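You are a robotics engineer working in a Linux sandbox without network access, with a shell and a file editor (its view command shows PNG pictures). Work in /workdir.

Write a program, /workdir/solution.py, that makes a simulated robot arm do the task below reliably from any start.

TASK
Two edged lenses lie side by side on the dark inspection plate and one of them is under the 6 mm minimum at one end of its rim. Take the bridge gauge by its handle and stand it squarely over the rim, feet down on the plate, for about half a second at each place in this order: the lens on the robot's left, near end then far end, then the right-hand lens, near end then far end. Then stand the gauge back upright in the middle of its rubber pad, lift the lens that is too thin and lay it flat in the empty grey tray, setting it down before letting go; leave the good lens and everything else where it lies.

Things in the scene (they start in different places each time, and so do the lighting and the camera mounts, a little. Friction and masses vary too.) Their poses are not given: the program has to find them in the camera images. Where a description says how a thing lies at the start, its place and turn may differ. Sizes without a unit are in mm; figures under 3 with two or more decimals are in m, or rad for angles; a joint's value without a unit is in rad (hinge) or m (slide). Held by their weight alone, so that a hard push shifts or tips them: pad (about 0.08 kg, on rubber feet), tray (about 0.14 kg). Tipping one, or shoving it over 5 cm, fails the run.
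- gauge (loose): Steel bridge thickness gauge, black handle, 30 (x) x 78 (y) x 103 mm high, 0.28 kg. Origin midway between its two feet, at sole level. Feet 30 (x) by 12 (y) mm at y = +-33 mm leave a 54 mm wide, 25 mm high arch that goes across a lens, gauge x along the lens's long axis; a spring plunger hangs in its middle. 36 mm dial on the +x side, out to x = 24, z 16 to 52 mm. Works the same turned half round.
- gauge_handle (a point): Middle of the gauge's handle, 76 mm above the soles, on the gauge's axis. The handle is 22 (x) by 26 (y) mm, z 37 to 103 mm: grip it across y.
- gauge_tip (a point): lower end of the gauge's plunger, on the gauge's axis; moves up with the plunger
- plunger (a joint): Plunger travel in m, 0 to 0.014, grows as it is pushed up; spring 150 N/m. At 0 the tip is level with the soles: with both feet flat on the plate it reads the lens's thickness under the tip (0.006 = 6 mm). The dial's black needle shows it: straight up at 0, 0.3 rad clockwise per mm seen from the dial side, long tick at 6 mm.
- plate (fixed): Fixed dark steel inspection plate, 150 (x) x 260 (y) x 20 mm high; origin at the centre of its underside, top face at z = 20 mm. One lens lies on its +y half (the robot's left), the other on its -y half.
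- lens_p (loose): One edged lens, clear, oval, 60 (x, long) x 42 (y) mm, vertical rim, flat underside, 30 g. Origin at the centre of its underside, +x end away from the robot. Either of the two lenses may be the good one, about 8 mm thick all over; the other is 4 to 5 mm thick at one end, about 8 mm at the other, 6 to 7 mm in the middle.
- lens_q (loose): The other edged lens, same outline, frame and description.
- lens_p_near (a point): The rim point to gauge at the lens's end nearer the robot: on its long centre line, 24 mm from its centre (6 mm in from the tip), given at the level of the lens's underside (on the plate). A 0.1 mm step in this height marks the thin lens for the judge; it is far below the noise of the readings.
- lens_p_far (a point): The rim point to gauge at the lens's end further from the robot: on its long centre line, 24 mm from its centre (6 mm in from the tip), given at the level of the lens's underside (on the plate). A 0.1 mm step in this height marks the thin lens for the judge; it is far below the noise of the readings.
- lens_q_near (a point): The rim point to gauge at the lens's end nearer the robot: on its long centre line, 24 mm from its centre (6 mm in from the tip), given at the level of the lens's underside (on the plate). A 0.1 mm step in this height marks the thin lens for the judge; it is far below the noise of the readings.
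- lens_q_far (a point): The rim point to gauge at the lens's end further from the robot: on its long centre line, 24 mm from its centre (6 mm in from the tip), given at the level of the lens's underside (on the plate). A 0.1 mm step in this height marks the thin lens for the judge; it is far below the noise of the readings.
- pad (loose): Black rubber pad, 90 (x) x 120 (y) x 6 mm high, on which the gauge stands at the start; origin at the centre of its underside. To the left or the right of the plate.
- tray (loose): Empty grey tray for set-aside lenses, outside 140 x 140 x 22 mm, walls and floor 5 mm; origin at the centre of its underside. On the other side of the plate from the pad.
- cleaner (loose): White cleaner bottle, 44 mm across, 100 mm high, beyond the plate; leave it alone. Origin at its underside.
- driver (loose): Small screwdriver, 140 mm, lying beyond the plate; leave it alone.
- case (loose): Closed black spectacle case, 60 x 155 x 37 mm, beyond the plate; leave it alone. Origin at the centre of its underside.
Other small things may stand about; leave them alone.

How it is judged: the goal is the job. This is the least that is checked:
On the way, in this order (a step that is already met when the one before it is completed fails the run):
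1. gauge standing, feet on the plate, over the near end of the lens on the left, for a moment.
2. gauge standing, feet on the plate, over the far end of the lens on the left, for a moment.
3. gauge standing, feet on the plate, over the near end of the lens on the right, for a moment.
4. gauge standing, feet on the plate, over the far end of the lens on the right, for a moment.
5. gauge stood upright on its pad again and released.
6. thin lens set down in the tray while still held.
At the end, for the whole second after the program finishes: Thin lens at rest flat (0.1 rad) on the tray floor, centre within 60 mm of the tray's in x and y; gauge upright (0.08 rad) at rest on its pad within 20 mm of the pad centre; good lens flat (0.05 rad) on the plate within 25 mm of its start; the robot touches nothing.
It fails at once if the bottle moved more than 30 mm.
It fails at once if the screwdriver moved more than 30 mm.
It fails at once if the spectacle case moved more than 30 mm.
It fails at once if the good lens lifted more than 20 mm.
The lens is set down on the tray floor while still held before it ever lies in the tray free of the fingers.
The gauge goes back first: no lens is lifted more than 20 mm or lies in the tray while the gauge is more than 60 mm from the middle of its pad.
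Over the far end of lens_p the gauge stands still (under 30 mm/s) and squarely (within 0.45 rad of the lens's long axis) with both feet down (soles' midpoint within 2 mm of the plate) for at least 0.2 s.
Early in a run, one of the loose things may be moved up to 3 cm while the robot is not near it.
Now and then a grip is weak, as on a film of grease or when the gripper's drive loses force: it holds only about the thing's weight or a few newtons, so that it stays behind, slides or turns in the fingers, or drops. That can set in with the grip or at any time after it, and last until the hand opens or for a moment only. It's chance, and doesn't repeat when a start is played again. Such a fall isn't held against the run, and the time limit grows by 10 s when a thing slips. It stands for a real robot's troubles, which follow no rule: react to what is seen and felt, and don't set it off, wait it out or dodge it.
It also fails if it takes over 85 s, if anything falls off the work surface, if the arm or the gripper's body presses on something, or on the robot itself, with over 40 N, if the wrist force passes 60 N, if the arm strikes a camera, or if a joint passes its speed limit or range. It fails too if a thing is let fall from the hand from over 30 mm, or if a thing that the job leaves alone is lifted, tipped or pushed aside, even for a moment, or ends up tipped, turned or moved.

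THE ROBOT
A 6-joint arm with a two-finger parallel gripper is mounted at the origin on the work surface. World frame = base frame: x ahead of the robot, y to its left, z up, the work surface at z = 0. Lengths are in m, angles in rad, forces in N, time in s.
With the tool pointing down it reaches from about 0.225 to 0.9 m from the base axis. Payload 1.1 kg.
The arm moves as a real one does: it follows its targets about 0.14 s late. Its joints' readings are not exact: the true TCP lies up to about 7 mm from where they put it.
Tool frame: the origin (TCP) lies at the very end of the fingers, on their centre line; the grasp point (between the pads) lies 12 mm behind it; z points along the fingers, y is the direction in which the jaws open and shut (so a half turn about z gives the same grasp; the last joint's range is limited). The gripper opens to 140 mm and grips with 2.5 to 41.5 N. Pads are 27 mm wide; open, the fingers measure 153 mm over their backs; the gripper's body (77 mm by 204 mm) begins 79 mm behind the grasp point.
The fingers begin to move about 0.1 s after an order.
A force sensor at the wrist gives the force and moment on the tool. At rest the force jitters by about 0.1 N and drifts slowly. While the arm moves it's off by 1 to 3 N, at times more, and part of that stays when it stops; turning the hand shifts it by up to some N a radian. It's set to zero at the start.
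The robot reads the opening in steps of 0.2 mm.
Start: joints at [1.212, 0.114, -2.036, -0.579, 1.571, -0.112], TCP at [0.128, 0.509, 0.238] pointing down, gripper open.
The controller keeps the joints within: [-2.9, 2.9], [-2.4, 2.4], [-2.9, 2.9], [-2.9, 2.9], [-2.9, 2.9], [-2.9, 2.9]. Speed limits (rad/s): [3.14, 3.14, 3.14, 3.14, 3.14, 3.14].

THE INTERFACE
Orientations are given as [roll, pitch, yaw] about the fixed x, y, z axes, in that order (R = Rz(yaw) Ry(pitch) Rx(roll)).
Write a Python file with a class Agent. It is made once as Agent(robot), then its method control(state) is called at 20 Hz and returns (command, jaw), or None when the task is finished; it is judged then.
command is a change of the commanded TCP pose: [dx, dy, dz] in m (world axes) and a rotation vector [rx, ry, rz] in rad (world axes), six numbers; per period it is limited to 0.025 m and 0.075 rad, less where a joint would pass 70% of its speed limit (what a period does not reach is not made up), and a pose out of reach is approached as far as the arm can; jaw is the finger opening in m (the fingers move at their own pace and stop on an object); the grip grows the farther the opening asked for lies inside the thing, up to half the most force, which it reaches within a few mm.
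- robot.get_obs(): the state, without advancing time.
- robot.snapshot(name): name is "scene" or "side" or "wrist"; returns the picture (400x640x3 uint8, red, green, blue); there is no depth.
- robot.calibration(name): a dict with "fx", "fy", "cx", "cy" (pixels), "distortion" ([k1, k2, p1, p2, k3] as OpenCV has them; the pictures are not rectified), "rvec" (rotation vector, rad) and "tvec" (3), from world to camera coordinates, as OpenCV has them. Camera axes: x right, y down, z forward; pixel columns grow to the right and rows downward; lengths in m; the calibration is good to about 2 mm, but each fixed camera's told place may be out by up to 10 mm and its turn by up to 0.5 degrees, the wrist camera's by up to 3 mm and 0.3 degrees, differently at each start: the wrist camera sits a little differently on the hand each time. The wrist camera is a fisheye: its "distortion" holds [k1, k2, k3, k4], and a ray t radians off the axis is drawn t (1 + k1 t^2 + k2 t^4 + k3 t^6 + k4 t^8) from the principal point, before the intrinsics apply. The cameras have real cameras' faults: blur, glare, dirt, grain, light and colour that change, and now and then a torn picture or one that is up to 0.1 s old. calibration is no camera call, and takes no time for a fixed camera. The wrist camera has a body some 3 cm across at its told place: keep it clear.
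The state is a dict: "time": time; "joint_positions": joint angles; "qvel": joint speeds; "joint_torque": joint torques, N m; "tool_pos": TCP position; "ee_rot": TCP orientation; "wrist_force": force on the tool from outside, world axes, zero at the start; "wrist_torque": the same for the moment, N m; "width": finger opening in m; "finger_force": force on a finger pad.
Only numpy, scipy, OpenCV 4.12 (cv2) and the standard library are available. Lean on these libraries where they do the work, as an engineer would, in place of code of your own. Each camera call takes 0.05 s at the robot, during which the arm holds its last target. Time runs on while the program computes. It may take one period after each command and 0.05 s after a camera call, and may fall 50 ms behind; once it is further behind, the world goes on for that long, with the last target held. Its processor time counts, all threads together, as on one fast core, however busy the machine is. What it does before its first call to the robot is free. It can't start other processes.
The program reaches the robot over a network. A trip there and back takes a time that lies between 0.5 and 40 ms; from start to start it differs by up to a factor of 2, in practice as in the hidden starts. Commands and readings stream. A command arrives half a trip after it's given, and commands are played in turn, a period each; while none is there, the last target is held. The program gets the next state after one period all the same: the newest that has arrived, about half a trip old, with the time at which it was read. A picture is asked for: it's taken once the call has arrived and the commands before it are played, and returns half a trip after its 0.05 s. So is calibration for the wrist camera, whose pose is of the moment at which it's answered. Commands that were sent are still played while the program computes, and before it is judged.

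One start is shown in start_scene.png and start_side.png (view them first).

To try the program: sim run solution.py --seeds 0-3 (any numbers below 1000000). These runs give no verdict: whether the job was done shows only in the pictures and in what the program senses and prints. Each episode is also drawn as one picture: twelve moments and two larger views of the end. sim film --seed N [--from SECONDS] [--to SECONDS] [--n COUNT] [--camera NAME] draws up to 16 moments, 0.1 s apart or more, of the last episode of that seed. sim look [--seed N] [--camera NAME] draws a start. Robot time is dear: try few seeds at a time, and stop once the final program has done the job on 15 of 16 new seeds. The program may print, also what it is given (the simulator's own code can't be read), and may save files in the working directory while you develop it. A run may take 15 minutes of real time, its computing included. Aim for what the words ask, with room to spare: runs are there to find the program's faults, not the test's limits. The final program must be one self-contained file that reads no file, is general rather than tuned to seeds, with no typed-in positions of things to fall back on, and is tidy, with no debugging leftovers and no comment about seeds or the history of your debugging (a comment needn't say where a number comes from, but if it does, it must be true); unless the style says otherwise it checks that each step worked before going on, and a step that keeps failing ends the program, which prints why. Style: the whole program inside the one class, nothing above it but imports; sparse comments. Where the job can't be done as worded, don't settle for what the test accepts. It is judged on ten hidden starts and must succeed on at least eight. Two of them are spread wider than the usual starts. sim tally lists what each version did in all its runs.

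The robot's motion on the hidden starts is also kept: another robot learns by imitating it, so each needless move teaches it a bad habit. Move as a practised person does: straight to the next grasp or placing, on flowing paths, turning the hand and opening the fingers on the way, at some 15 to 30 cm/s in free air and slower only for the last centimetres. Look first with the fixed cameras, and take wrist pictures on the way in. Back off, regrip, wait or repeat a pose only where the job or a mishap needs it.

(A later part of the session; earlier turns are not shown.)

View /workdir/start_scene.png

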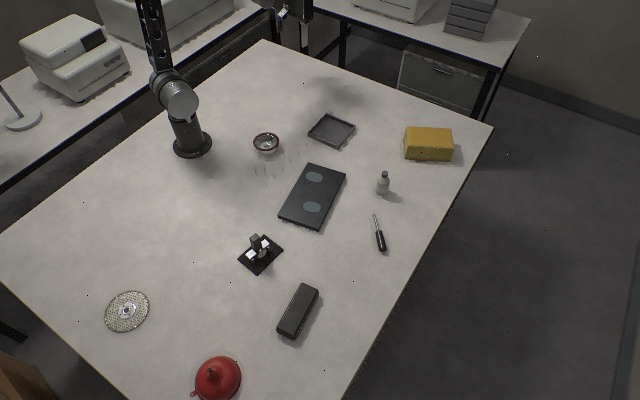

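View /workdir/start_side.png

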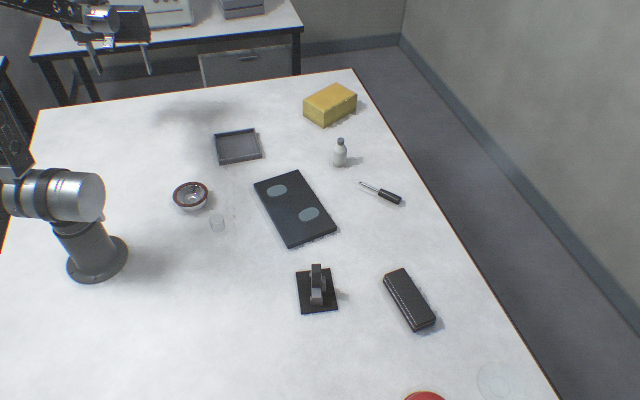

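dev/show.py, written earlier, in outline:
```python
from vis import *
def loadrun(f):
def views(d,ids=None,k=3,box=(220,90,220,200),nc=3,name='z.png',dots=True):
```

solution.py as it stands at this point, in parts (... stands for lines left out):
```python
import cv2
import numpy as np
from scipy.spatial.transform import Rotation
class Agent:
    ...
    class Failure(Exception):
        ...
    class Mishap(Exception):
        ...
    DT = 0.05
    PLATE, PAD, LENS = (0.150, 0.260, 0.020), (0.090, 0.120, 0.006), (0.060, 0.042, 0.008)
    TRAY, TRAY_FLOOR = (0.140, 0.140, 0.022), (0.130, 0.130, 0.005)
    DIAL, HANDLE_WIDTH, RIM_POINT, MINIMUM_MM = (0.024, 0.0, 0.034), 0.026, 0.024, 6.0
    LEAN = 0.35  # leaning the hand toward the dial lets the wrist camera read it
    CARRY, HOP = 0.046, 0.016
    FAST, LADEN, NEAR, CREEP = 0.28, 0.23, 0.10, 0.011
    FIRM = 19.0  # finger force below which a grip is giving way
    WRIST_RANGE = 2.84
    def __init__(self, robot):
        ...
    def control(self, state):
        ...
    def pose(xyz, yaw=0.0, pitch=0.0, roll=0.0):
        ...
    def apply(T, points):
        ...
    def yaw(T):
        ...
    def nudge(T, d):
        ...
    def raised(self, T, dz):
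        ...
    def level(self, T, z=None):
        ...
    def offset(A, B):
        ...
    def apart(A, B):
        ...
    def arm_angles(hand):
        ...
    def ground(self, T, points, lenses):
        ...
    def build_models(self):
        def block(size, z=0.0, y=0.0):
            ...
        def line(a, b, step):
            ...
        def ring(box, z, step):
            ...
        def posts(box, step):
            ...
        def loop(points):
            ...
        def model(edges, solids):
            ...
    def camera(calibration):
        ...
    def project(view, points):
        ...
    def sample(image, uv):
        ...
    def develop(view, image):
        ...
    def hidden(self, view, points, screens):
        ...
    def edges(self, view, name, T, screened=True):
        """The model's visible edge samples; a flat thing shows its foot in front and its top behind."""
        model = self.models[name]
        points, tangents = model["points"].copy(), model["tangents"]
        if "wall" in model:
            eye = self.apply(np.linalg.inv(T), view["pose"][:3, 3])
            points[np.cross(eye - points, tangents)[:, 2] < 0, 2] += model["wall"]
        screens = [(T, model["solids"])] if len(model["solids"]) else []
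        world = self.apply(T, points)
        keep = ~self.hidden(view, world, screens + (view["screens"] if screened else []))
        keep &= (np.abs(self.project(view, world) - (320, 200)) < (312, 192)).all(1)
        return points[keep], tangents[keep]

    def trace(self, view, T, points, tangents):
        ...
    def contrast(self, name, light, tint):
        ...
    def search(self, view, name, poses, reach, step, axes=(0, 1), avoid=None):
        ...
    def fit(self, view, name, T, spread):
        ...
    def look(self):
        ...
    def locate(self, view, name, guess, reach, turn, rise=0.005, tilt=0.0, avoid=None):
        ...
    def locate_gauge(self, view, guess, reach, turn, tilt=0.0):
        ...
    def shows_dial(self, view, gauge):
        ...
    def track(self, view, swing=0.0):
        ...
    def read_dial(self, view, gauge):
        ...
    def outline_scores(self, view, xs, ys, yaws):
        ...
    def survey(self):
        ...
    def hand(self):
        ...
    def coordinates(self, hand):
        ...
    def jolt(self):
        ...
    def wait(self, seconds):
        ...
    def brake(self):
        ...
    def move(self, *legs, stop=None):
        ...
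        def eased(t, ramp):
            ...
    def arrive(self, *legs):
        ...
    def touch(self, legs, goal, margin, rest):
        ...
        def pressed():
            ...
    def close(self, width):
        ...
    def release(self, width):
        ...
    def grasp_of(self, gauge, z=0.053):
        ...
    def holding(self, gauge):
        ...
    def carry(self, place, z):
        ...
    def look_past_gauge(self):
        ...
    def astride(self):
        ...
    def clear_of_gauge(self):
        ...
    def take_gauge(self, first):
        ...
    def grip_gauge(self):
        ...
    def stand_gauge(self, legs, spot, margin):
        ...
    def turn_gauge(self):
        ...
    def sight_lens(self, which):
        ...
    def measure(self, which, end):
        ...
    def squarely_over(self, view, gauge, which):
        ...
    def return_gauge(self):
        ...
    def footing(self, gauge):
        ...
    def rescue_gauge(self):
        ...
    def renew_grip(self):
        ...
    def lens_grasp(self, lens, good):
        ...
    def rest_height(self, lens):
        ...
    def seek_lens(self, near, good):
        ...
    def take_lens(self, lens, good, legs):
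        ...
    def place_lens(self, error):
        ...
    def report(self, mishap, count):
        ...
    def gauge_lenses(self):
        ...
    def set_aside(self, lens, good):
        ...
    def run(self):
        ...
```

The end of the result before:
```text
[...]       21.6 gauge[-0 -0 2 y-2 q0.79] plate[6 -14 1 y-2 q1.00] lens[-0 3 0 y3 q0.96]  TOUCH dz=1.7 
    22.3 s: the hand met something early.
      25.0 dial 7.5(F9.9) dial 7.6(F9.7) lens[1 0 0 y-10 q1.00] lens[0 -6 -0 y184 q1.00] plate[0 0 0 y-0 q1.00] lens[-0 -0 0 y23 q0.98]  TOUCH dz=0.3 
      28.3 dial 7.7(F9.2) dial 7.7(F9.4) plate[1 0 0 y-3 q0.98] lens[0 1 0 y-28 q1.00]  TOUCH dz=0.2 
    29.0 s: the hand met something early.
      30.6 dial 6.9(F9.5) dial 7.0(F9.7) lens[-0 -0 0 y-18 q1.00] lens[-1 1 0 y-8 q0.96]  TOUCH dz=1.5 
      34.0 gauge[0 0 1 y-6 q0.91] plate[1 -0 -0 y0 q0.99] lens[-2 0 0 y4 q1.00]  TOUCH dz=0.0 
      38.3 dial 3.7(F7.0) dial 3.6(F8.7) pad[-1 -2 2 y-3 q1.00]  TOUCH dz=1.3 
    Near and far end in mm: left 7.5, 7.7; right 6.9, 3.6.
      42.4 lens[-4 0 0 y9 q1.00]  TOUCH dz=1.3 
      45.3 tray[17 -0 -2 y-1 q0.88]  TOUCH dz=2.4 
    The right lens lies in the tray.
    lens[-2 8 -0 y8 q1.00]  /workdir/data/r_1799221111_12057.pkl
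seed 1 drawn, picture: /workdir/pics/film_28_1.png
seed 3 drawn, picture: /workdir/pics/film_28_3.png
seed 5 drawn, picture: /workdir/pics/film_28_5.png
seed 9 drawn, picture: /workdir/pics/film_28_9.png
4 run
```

```bash
cd /workdir/dev; python3 -c "
from show import *
d=loadrun('12055');views(d,range(6));plot(d,0,27)
d=loadrun('12057');views(d,range(9),name='z2.png');plot(d,0,24,'p2.png')
for n in ('12055','12057'):
  d=loadrun(n)
  for f in d['fits']:
    if f[1] in('gauge','dial') and f[0]<7: print(f[0],f[1],fmt(f[3]),round(f[4],2))
  print([(round(l[0]['time'],1),l[0]['joint_positions'][5].round(2)) for l in d['log'][:400:15]])
"
```

View /workdir/pics/z.png

View /workdir/pics/z2.png

View /workdir/pics/p2.png

```text
0 gauge [ 533.7 -246.6    7.7   -0.    -0.   -34.8] 0.8
0 dial [ 556.4 -254.5   42.9   -0.    -0.   -34.8] 0.56
0 gauge [ 534.5 -246.9    8.5    0.     0.   279.1] 0.96
1 gauge [ 534.7 -246.3   10.4    0.    -0.   279.4] 0.8
2 gauge [ 548.5 -243.4    6.5   -0.    -0.  -295.9] 0.91
2 dial [ 524.8 -247.5   41.3   -0.    -0.  -295.9] 0.92
3 gauge [ 546.7 -243.4   10.6   -0.    -0.  -296. ] 0.79
4 gauge [469.3  88.   43.9   0.    1.5 -11.8] 0.77
5 gauge [ 4.806e+02  8.830e+01  2.350e+01  1.000e-01  1.100e+00 -1.520e+01] 0.84
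6 gauge [ 4.805e+02  8.830e+01  2.350e+01  2.000e-01  1.200e+00 -1.530e+01] 0.82
[(0.0, np.float64(-0.11)), (1.1, np.float64(-0.09)), (1.8, np.float64(-0.18)), (2.6, np.float64(-0.3)), (3.3, np.float64(-0.25)), (4.1, np.float64(-0.14)), (5.0, np.float64(-0.15)), (5.8, np.float64(-0.15)), (6.6, np.float64(-0.6)), (7.3, np.float64(-0.61)), (8.1, np.float64(-0.61)), (8.8, np.float64(-0.13)), (9.6, np.float64(0.66)), (10.3, np.float64(1.56)), (11.1, np.float64(2.3)), (12.0, np.float64(2.37)), (12.8, np.float64(2.38)), (13.6, np.float64(2.06)), (14.3, np.float64(1.22)), (15.1, np.float64(0.54)), (15.8, np.float64(0.16)), (16.6, np.float64(0.18)), (17.5, np.float64(0.18)), (18.3, np.float64(0.16)), (19.1, np.float64(0.16)), (19.9, np.float64(0.21)), (20.7, np.float64(0.25))]
0 gauge [ 536.9  361.8    6.4   -0.     0.  -271.7] 0.86
0 dial [ 515.   352.1   40.8   -0.     0.  -271.7] 0.81
1 gauge [533.3 357.9   7.7   0.   -0.   41.9] 0.77
1 dial [555.1 367.9  42.2   0.   -0.   41.9] 0.38
1 gauge [ 533.6  358.     7.9   -0.     0.  -272.2] 0.92
2 gauge [ 534.5  357.5   10.2    0.    -0.  -272.9] 0.92
3 gauge [539.2 359.5   3.7  -0.   -0.  298.4] 0.88
3 dial [515.4 363.2  38.2  -0.    0.  298.4] 0.98
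4 gauge [538.5 360.5   8.9  -0.    0.  298.3] 0.77
5 gauge [507.   79.   41.7   0.    0.7  16.7] 0.71
6 gauge [506.8  78.9  40.7  -0.    1.   17.1] 0.73
[(0.0, np.float64(-0.11)), (1.1, np.float64(-0.77)), (1.8, np.float64(-1.95)), (2.7, np.float64(-2.34)), (3.5, np.float64(-1.49)), (4.2, np.float64(-0.6)), (5.0, np.float64(0.05)), (5.9, np.float64(0.06)), (6.6, np.float64(0.07)), (7.5, np.float64(0.17)), (8.2, np.float64(0.54)), (9.0, np.float64(0.54)), (9.7, np.float64(0.41)), (10.5, np.float64(-0.36)), (11.2, np.float64(-1.22)), (12.0, np.float64(-2.21)), (12.8, np.float64(-2.42)), (13.6, np.float64(-2.44)), (14.4, np.float64(-2.43)), (15.2, np.float64(-1.65)), (15.9, np.float64(-0.85)), (16.7, np.float64(-0.19)), (17.5, np.float64(-0.1)), (18.4, np.float64(-0.1)), (19.2, np.float64(-0.1)), (20.0, np.float64(-0.1)), (20.8, np.float64(-0.11))]
```

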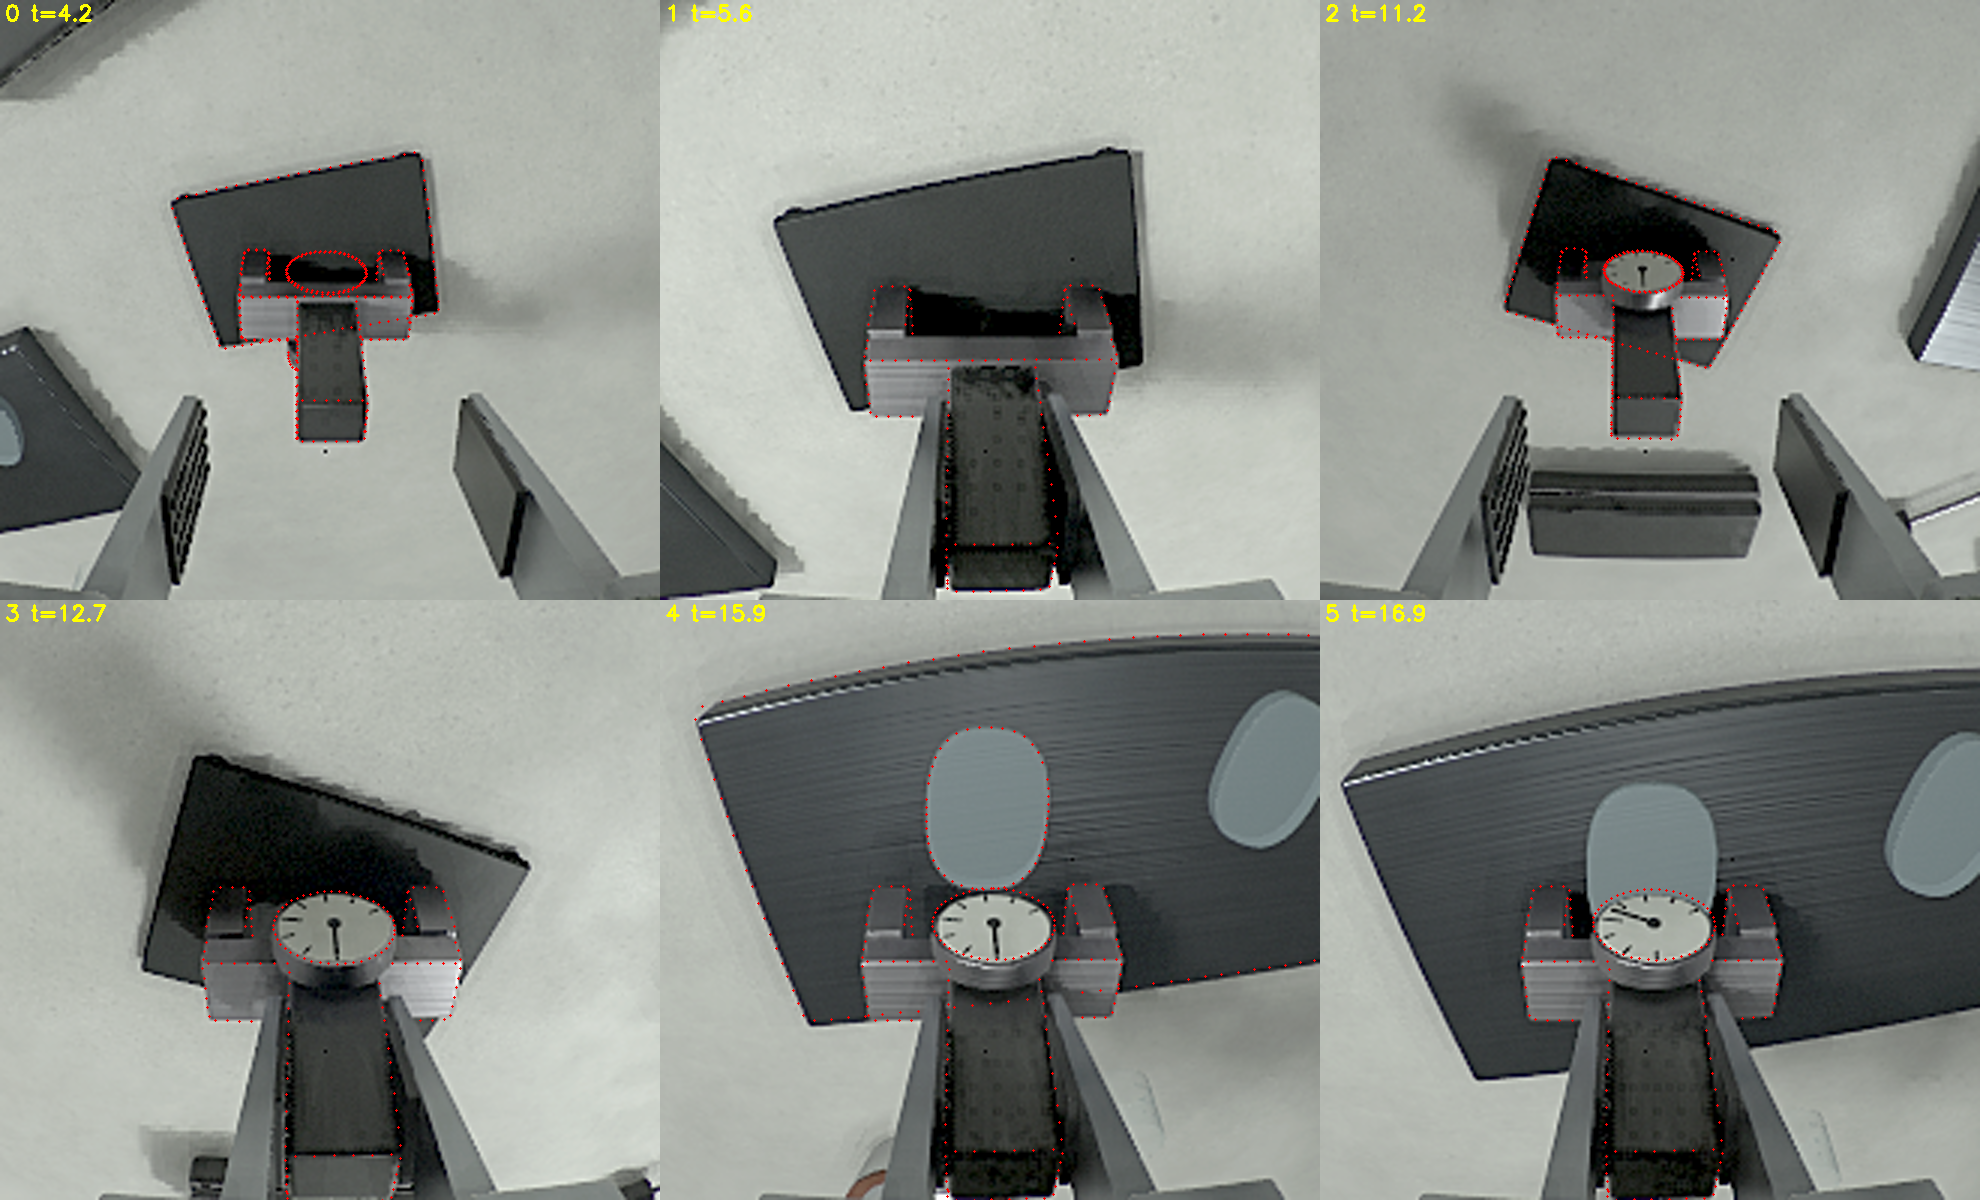

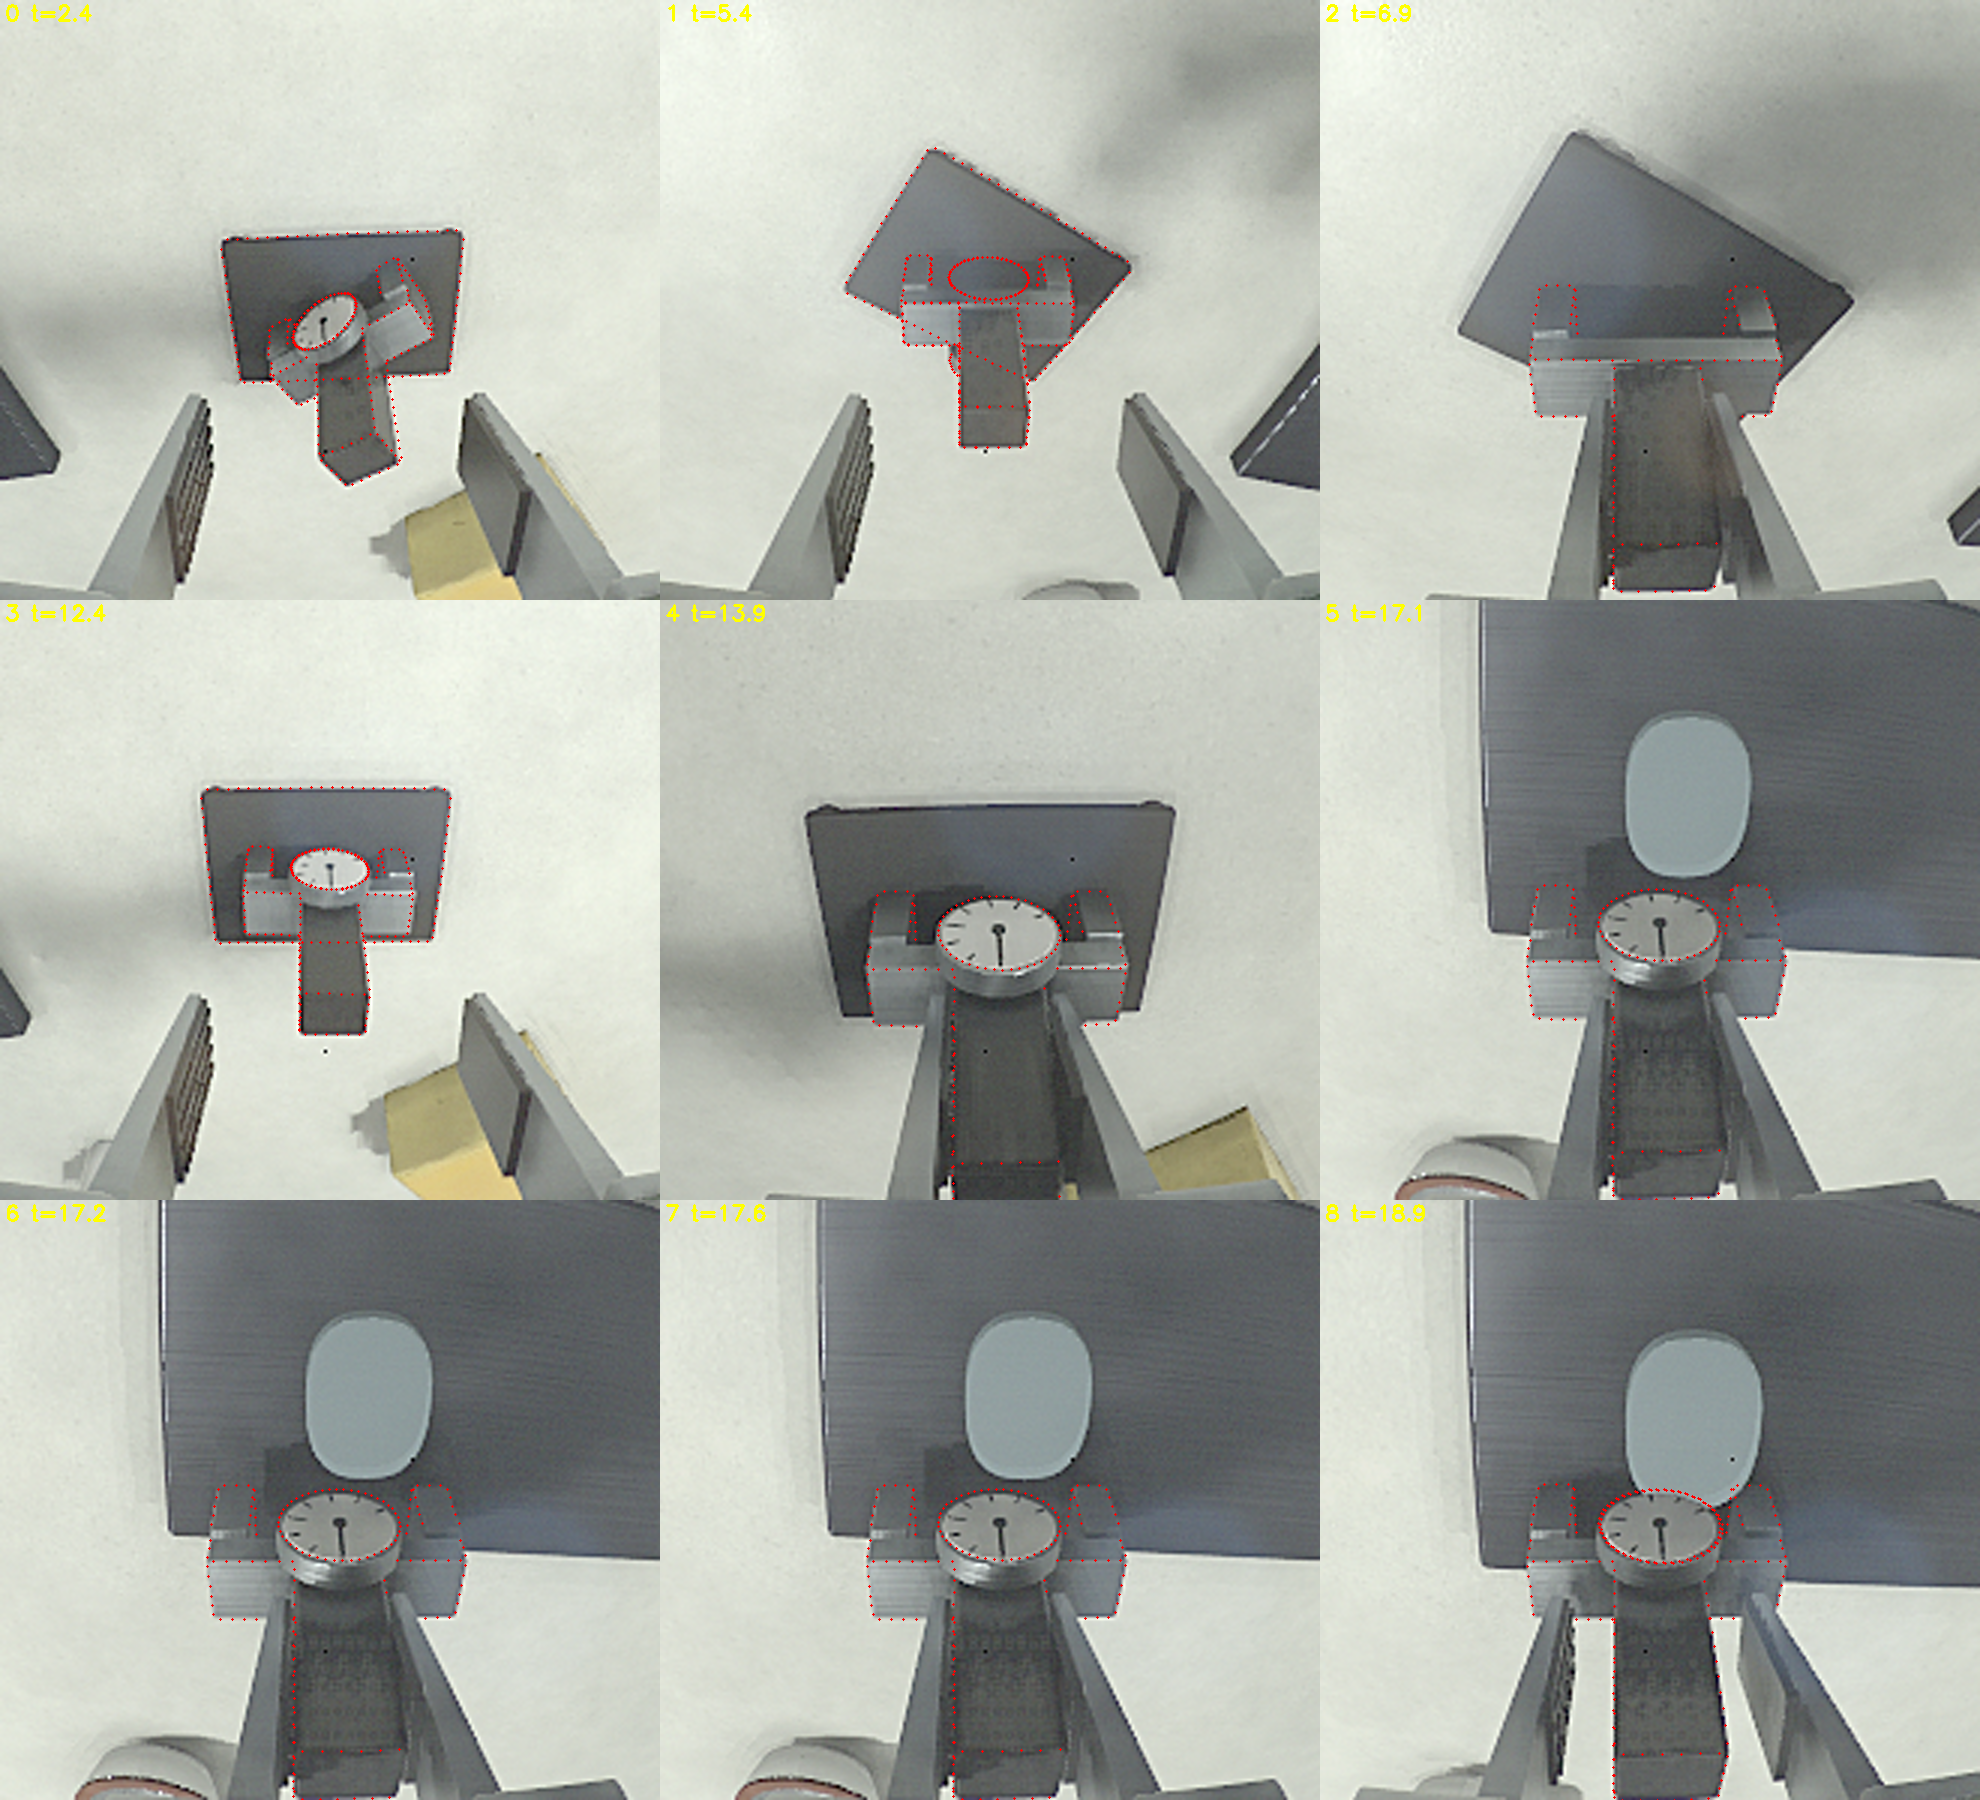

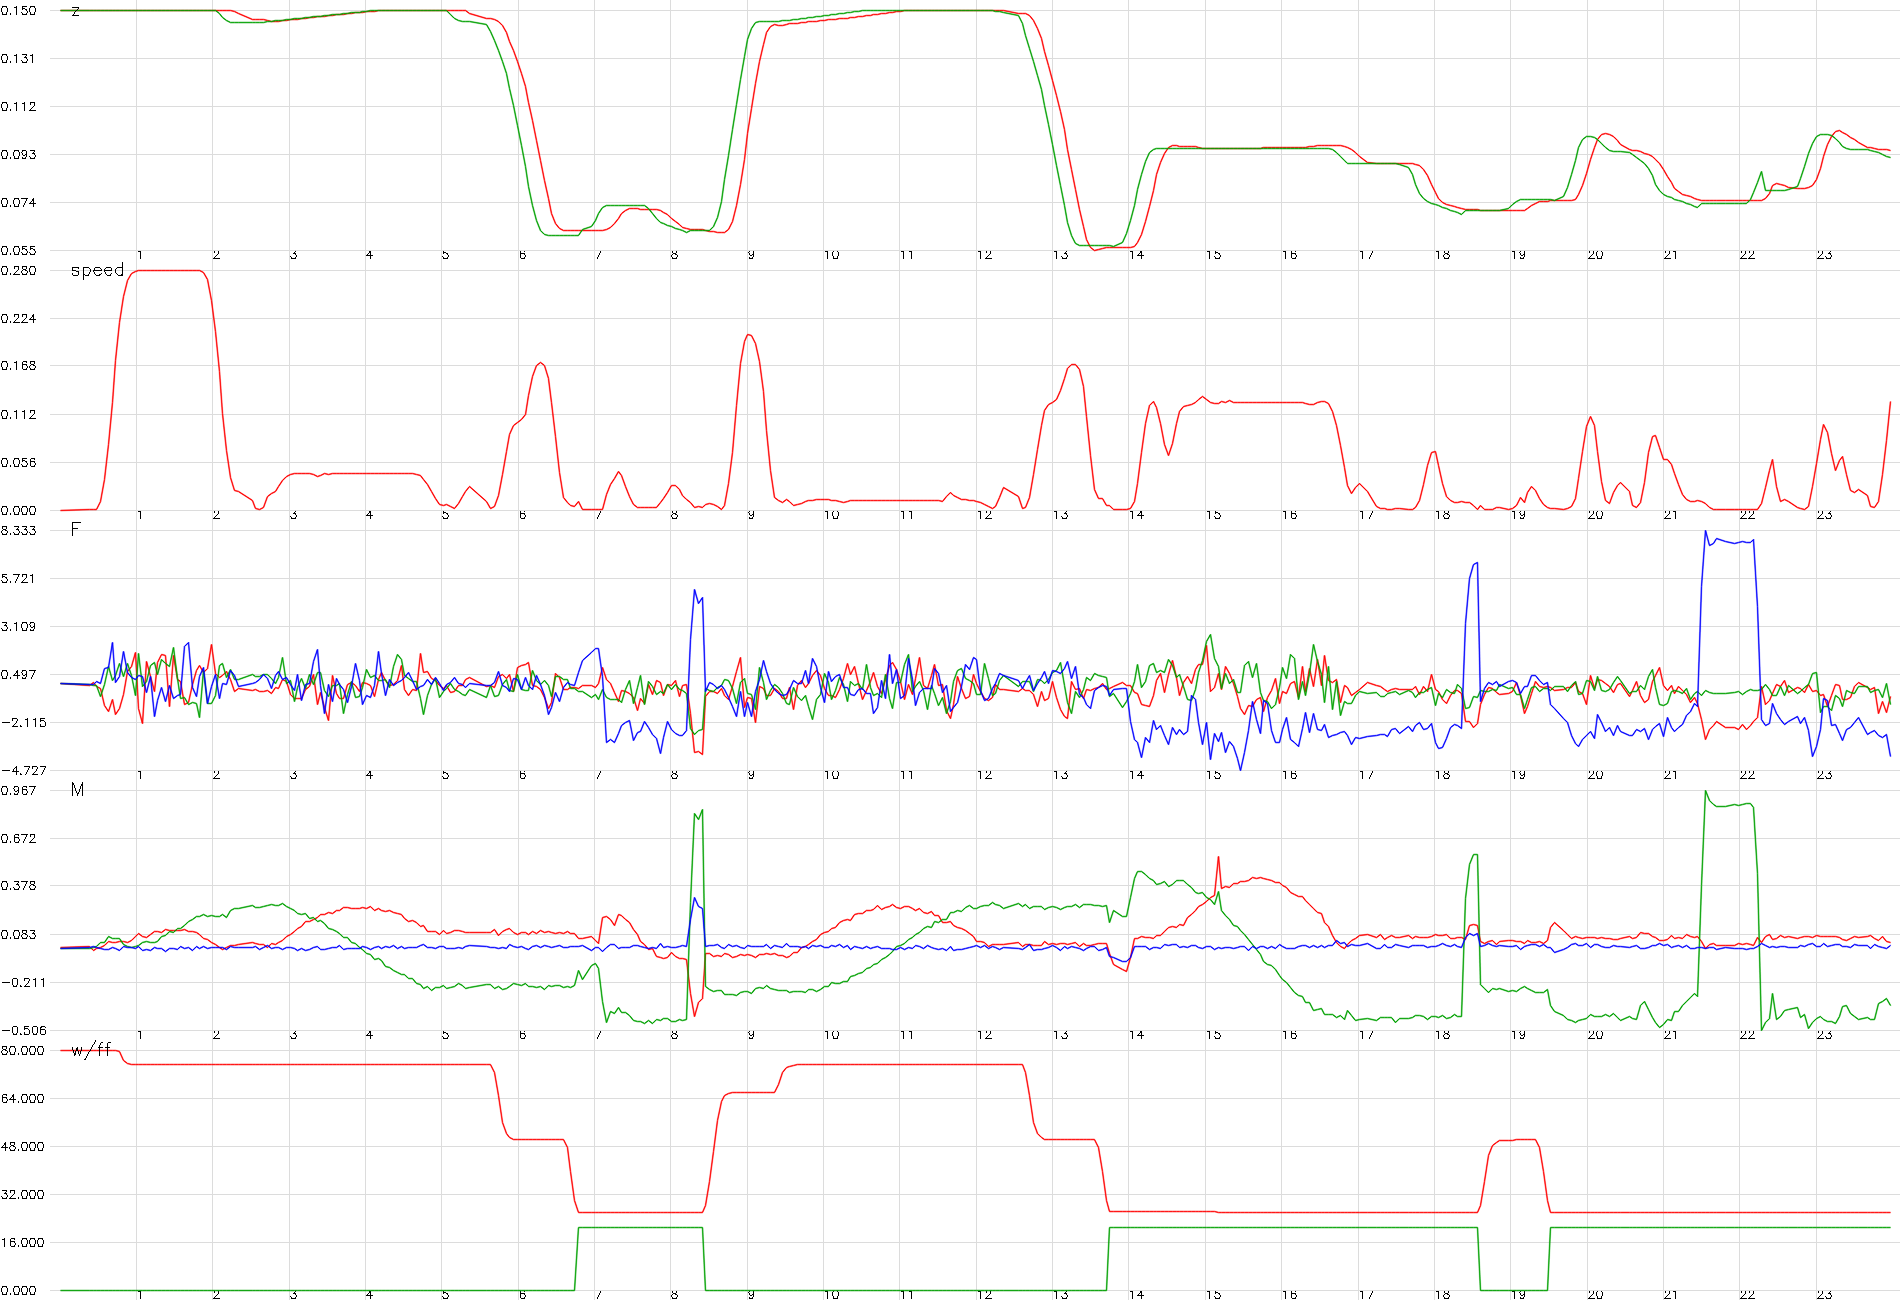

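```bash
cd /workdir; python3 - <<'E'
s=open('solution.py').read()
s=s.replace('''        """The model's visible edge samples; a flat thing shows its foot in front and its top behind."""
        model = self.models[name]
        points, tangents = model["points"].copy(), model["tangents"]
        if "wall" in model:
            eye = self.apply(np.linalg.inv(T), view["pose"][:3, 3])
            points[np.cross(eye - points, tangents)[:, 2] < 0, 2] += model["wall"]
''','''        """The model's visible edge samples; a walled thing shows its foot in front and its top behind."""
        model = self.models[name]
        points, tangents = model["points"], model["tangents"]
        if "wall" in model:
            eye = self.apply(np.linalg.inv(T), view["pose"][:3, 3])
            front = np.cross(eye - points, tangents)[:, 2] > 0
            top = ~front | (name == "lens")
            points = np.vstack([points[front], points[top] + (0, 0, model["wall"])])
            tangents = np.vstack([tangents[front], tangents[top]])
''')
open('solution.py','w').write(s)
E
cd dev; cat > t2.py <<'E'
from show import *
np.set_printoptions(suppress=True,linewidth=200,precision=1)
def view(d,i):
    v=dict(d['views'][i]);H,b=v['screens'][0];b=b.copy();b[-1,1,0]=.005;v['screens']=[(H,b)]+v['screens'][1:];return A.develop(v,v['img'])
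if __name__=='__main__':
 ims=[]
 for n in ('9408','12053','12054','12055','12057'):
    d=loadrun(n);print(n)
    done=set()
    for i,name,T0,T,q in d['fits']:
        if i<0: continue
        if name=='lens' and q>.5:
            v=view(d,i)
            if A.apart(T,v['hand'])>.06: continue
            L,q2=A.locate(v,'lens',T,.012,.15,0);print('  ',i,'old',fmt(T)[[0,1,2,5]],'new',fmt(L)[[0,1,5]],round(q2,2),len(A.edges(v,'lens',L)[0]))
            if n=='12055' and len(ims)<12: ims.append(draw(v,[('lens',L)],k=6))
        if name=='gauge' and d['views'][i]['width']>.04 and i not in done:
            done.add(i);v=view(d,i);v['screens']=v['screens'][:1];o=[]
            for G in (T,T@A.half_turn):
                G,q=A.fit(v,'gauge',G,[.01,.01,.003,0,0,.1]);o+=[round(q,2),round(A.fit(v,'dial',G@A.pose(A.DIAL),[0,.001,.001,0,0,0])[1],2)]
            print('  G',i,o)
 save('z.png',grid(ims[:9],3)[::1,::1])
E
python3 t2.py
```

View /workdir/pics/z.png

```text
9408
  G 0 [np.float64(0.94), np.float64(0.94), np.float64(0.89), np.float64(0.62)]
   2 old [540.4 155.2  21.6 -66.2] new [540.6 155.  -66. ] 0.86 63
   3 old [540.2 154.   24.7 -66.7] new [541.9 152.9 -64.2] 0.87 52
   5 old [486.8  21.6  23.8  22.3] new [486.8  21.6  22.4] 0.96 51
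   8 old [537.6 155.6  24.2 -62.2] new [537.9 155.3 -61.9] 0.89 63
12053
  G 0 [np.float64(0.85), np.float64(0.98), np.float64(0.76), np.float64(0.58)]
   2 old [635.5  68.6  18.8 -15.7] new [636.1  68.7 -13.9] 0.91 68
   4 old [635.8  68.9  19.8 -14.8] new [635.8  68.9 -14.5] 0.98 51
   7 old [653.9 -45.7  19.8 -11.9] new [654.2 -45.6 -11.4] 0.84 64
   9 old [653.6 -45.5  19.8 -15. ] new [655.7 -45.6 -14.4] 0.75 52
   11 old [650.7 -45.4  20.  -12.7] new [651.  -45.4 -12.6] 0.84 62
  G 15 [np.float64(0.79), np.float64(1.0), np.float64(0.73), np.float64(0.58)]
   16 old [647.6 -44.3  20.2 -13.1] new [647.9 -44.3 -13.1] 0.83 63
   18 old [432.3 410.6   4.8 -12.3] new [432.6 410.5 -12.2] 0.89 62
12054
  G 0 [np.float64(0.87), np.float64(0.98), np.float64(0.89), np.float64(0.54)]
  G 3 [np.float64(0.94), np.float64(1.0), np.float64(0.9), np.float64(0.73)]
   5 old [609.9  50.5  21.3  36.2] new [610.1  50.6  36.2] 0.83 59
   7 old [610.3  50.7  25.   36.5] new [612.6  51.6  36.3] 0.8 51
   10 old [646.1 -61.5  25.6  24.8] new [645.9 -61.5  24. ] 0.94 63
   12 old [645.2 -62.   25.2  22.2] new [645.2 -61.9  23.4] 0.94 51
  G 16 [np.float64(0.88), np.float64(1.0), np.float64(0.87), np.float64(0.65)]
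   17 old [605.6  50.1  25.2  34.5] new [606.1  50.3  35.3] 0.97 63
   19 old [587.8 351.7  10.8  37.3] new [588.6 352.1  38.6] 0.97 62
12055
  G 0 [np.float64(0.8), np.float64(0.5), np.float64(0.96), np.float64(0.52)]
  G 2 [np.float64(0.91), np.float64(0.94), np.float64(0.85), np.float64(0.52)]
   4 old [502.1  84.3  20.6 -16.1] new [502.4  84.3 -14.3] 0.83 64
   6 old [503.1  84.4  23.2 -15.4] new [503.1  84.4 -15.9] 0.76 50
   9 old [511.2 -21.3  24.2 -44.4] new [511.4 -21.4 -44.5] 0.94 63
   11 old [507.9 -19.9  23.2 -46.8] new [510.7 -21.  -45.2] 0.96 50
   13 old [509.8 -20.7  23.4 -42.8] new [510.  -20.8 -43.1] 0.92 63
   15 old [507.  -19.6  23.2 -45.4] new [509.8 -20.7 -43.9] 0.96 50
  G 17 [np.float64(0.86), np.float64(0.81), np.float64(0.91), np.float64(0.56)]
   19 old [508.7 -20.2  23.1 -41. ] new [508.9 -20.3 -41.3] 0.9 63
   21 old [505.8 -19.3  22.9 -45.4] new [508.3 -20.3 -41. ] 0.94 50
   23 old [507.7 -19.9  22.9 -40.7] new [507.8 -20.1 -40.7] 0.94 62
   25 old [507.5 -20.1  22.9 -40.8] new [507.6 -20.1 -40.4] 0.96 50
  G 27 [np.float64(0.86), np.float64(0.77), np.float64(0.88), np.float64(0.62)]
   29 old [507.  -19.9  22.8 -40.2] new [507.2 -20.  -40.4] 0.86 63
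  G 33 [np.float64(0.77), np.float64(0.58), np.float64(0.85), np.float64(0.56)]
   34 old [496.   85.3  22.8 -15. ] new [496.2  85.2 -15. ] 0.87 63
   36 old [425.  386.7   8.3 -14. ] new [425.2 386.7 -14. ] 0.89 62
12057
  G 0 [np.float64(0.87), np.float64(0.85), np.float64(0.88), np.float64(0.58)]
  G 1 [np.float64(0.77), np.float64(0.38), np.float64(0.92), np.float64(0.58)]
  G 3 [np.float64(0.87), np.float64(0.98), np.float64(0.91), np.float64(0.54)]
  G 8 [np.float64(0.8), np.float64(0.71), np.float64(0.85), np.float64(0.58)]
   10 old [548.   74.   20.9  16.6] new [548.4  74.1  18.8] 0.95 65
   12 old [549.   74.5  22.6  15.5] new [548.9  74.5  16. ] 0.94 51
   14 old [549.1  74.4  22.6  17.8] new [549.2  74.5  18.1] 0.95 63
   17 old [595.2 -71.4  22.6  -6.9] new [595.3 -71.5  -6.8] 0.84 64
   19 old [594.7 -71.5  22.9  -8.7] new [597.1 -71.6  -7.6] 0.8 52
  G 21 [np.float64(0.9), np.float64(0.79), np.float64(0.89), np.float64(0.67)]
   23 old [593.1 -71.1  22.8  -8.3] new [593.2 -71.1  -8.1] 0.84 64
  G 27 [np.float64(0.86), np.float64(1.0), np.float64(0.84), np.float64(0.52)]
   28 old [589.  -70.4  22.9  -7.3] new [589.2 -70.4  -7.4] 0.86 63
   30 old [ 609.7 -234.     8.3   -6.5] new [ 610.1 -234.1   -6.6] 0.97 62
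```

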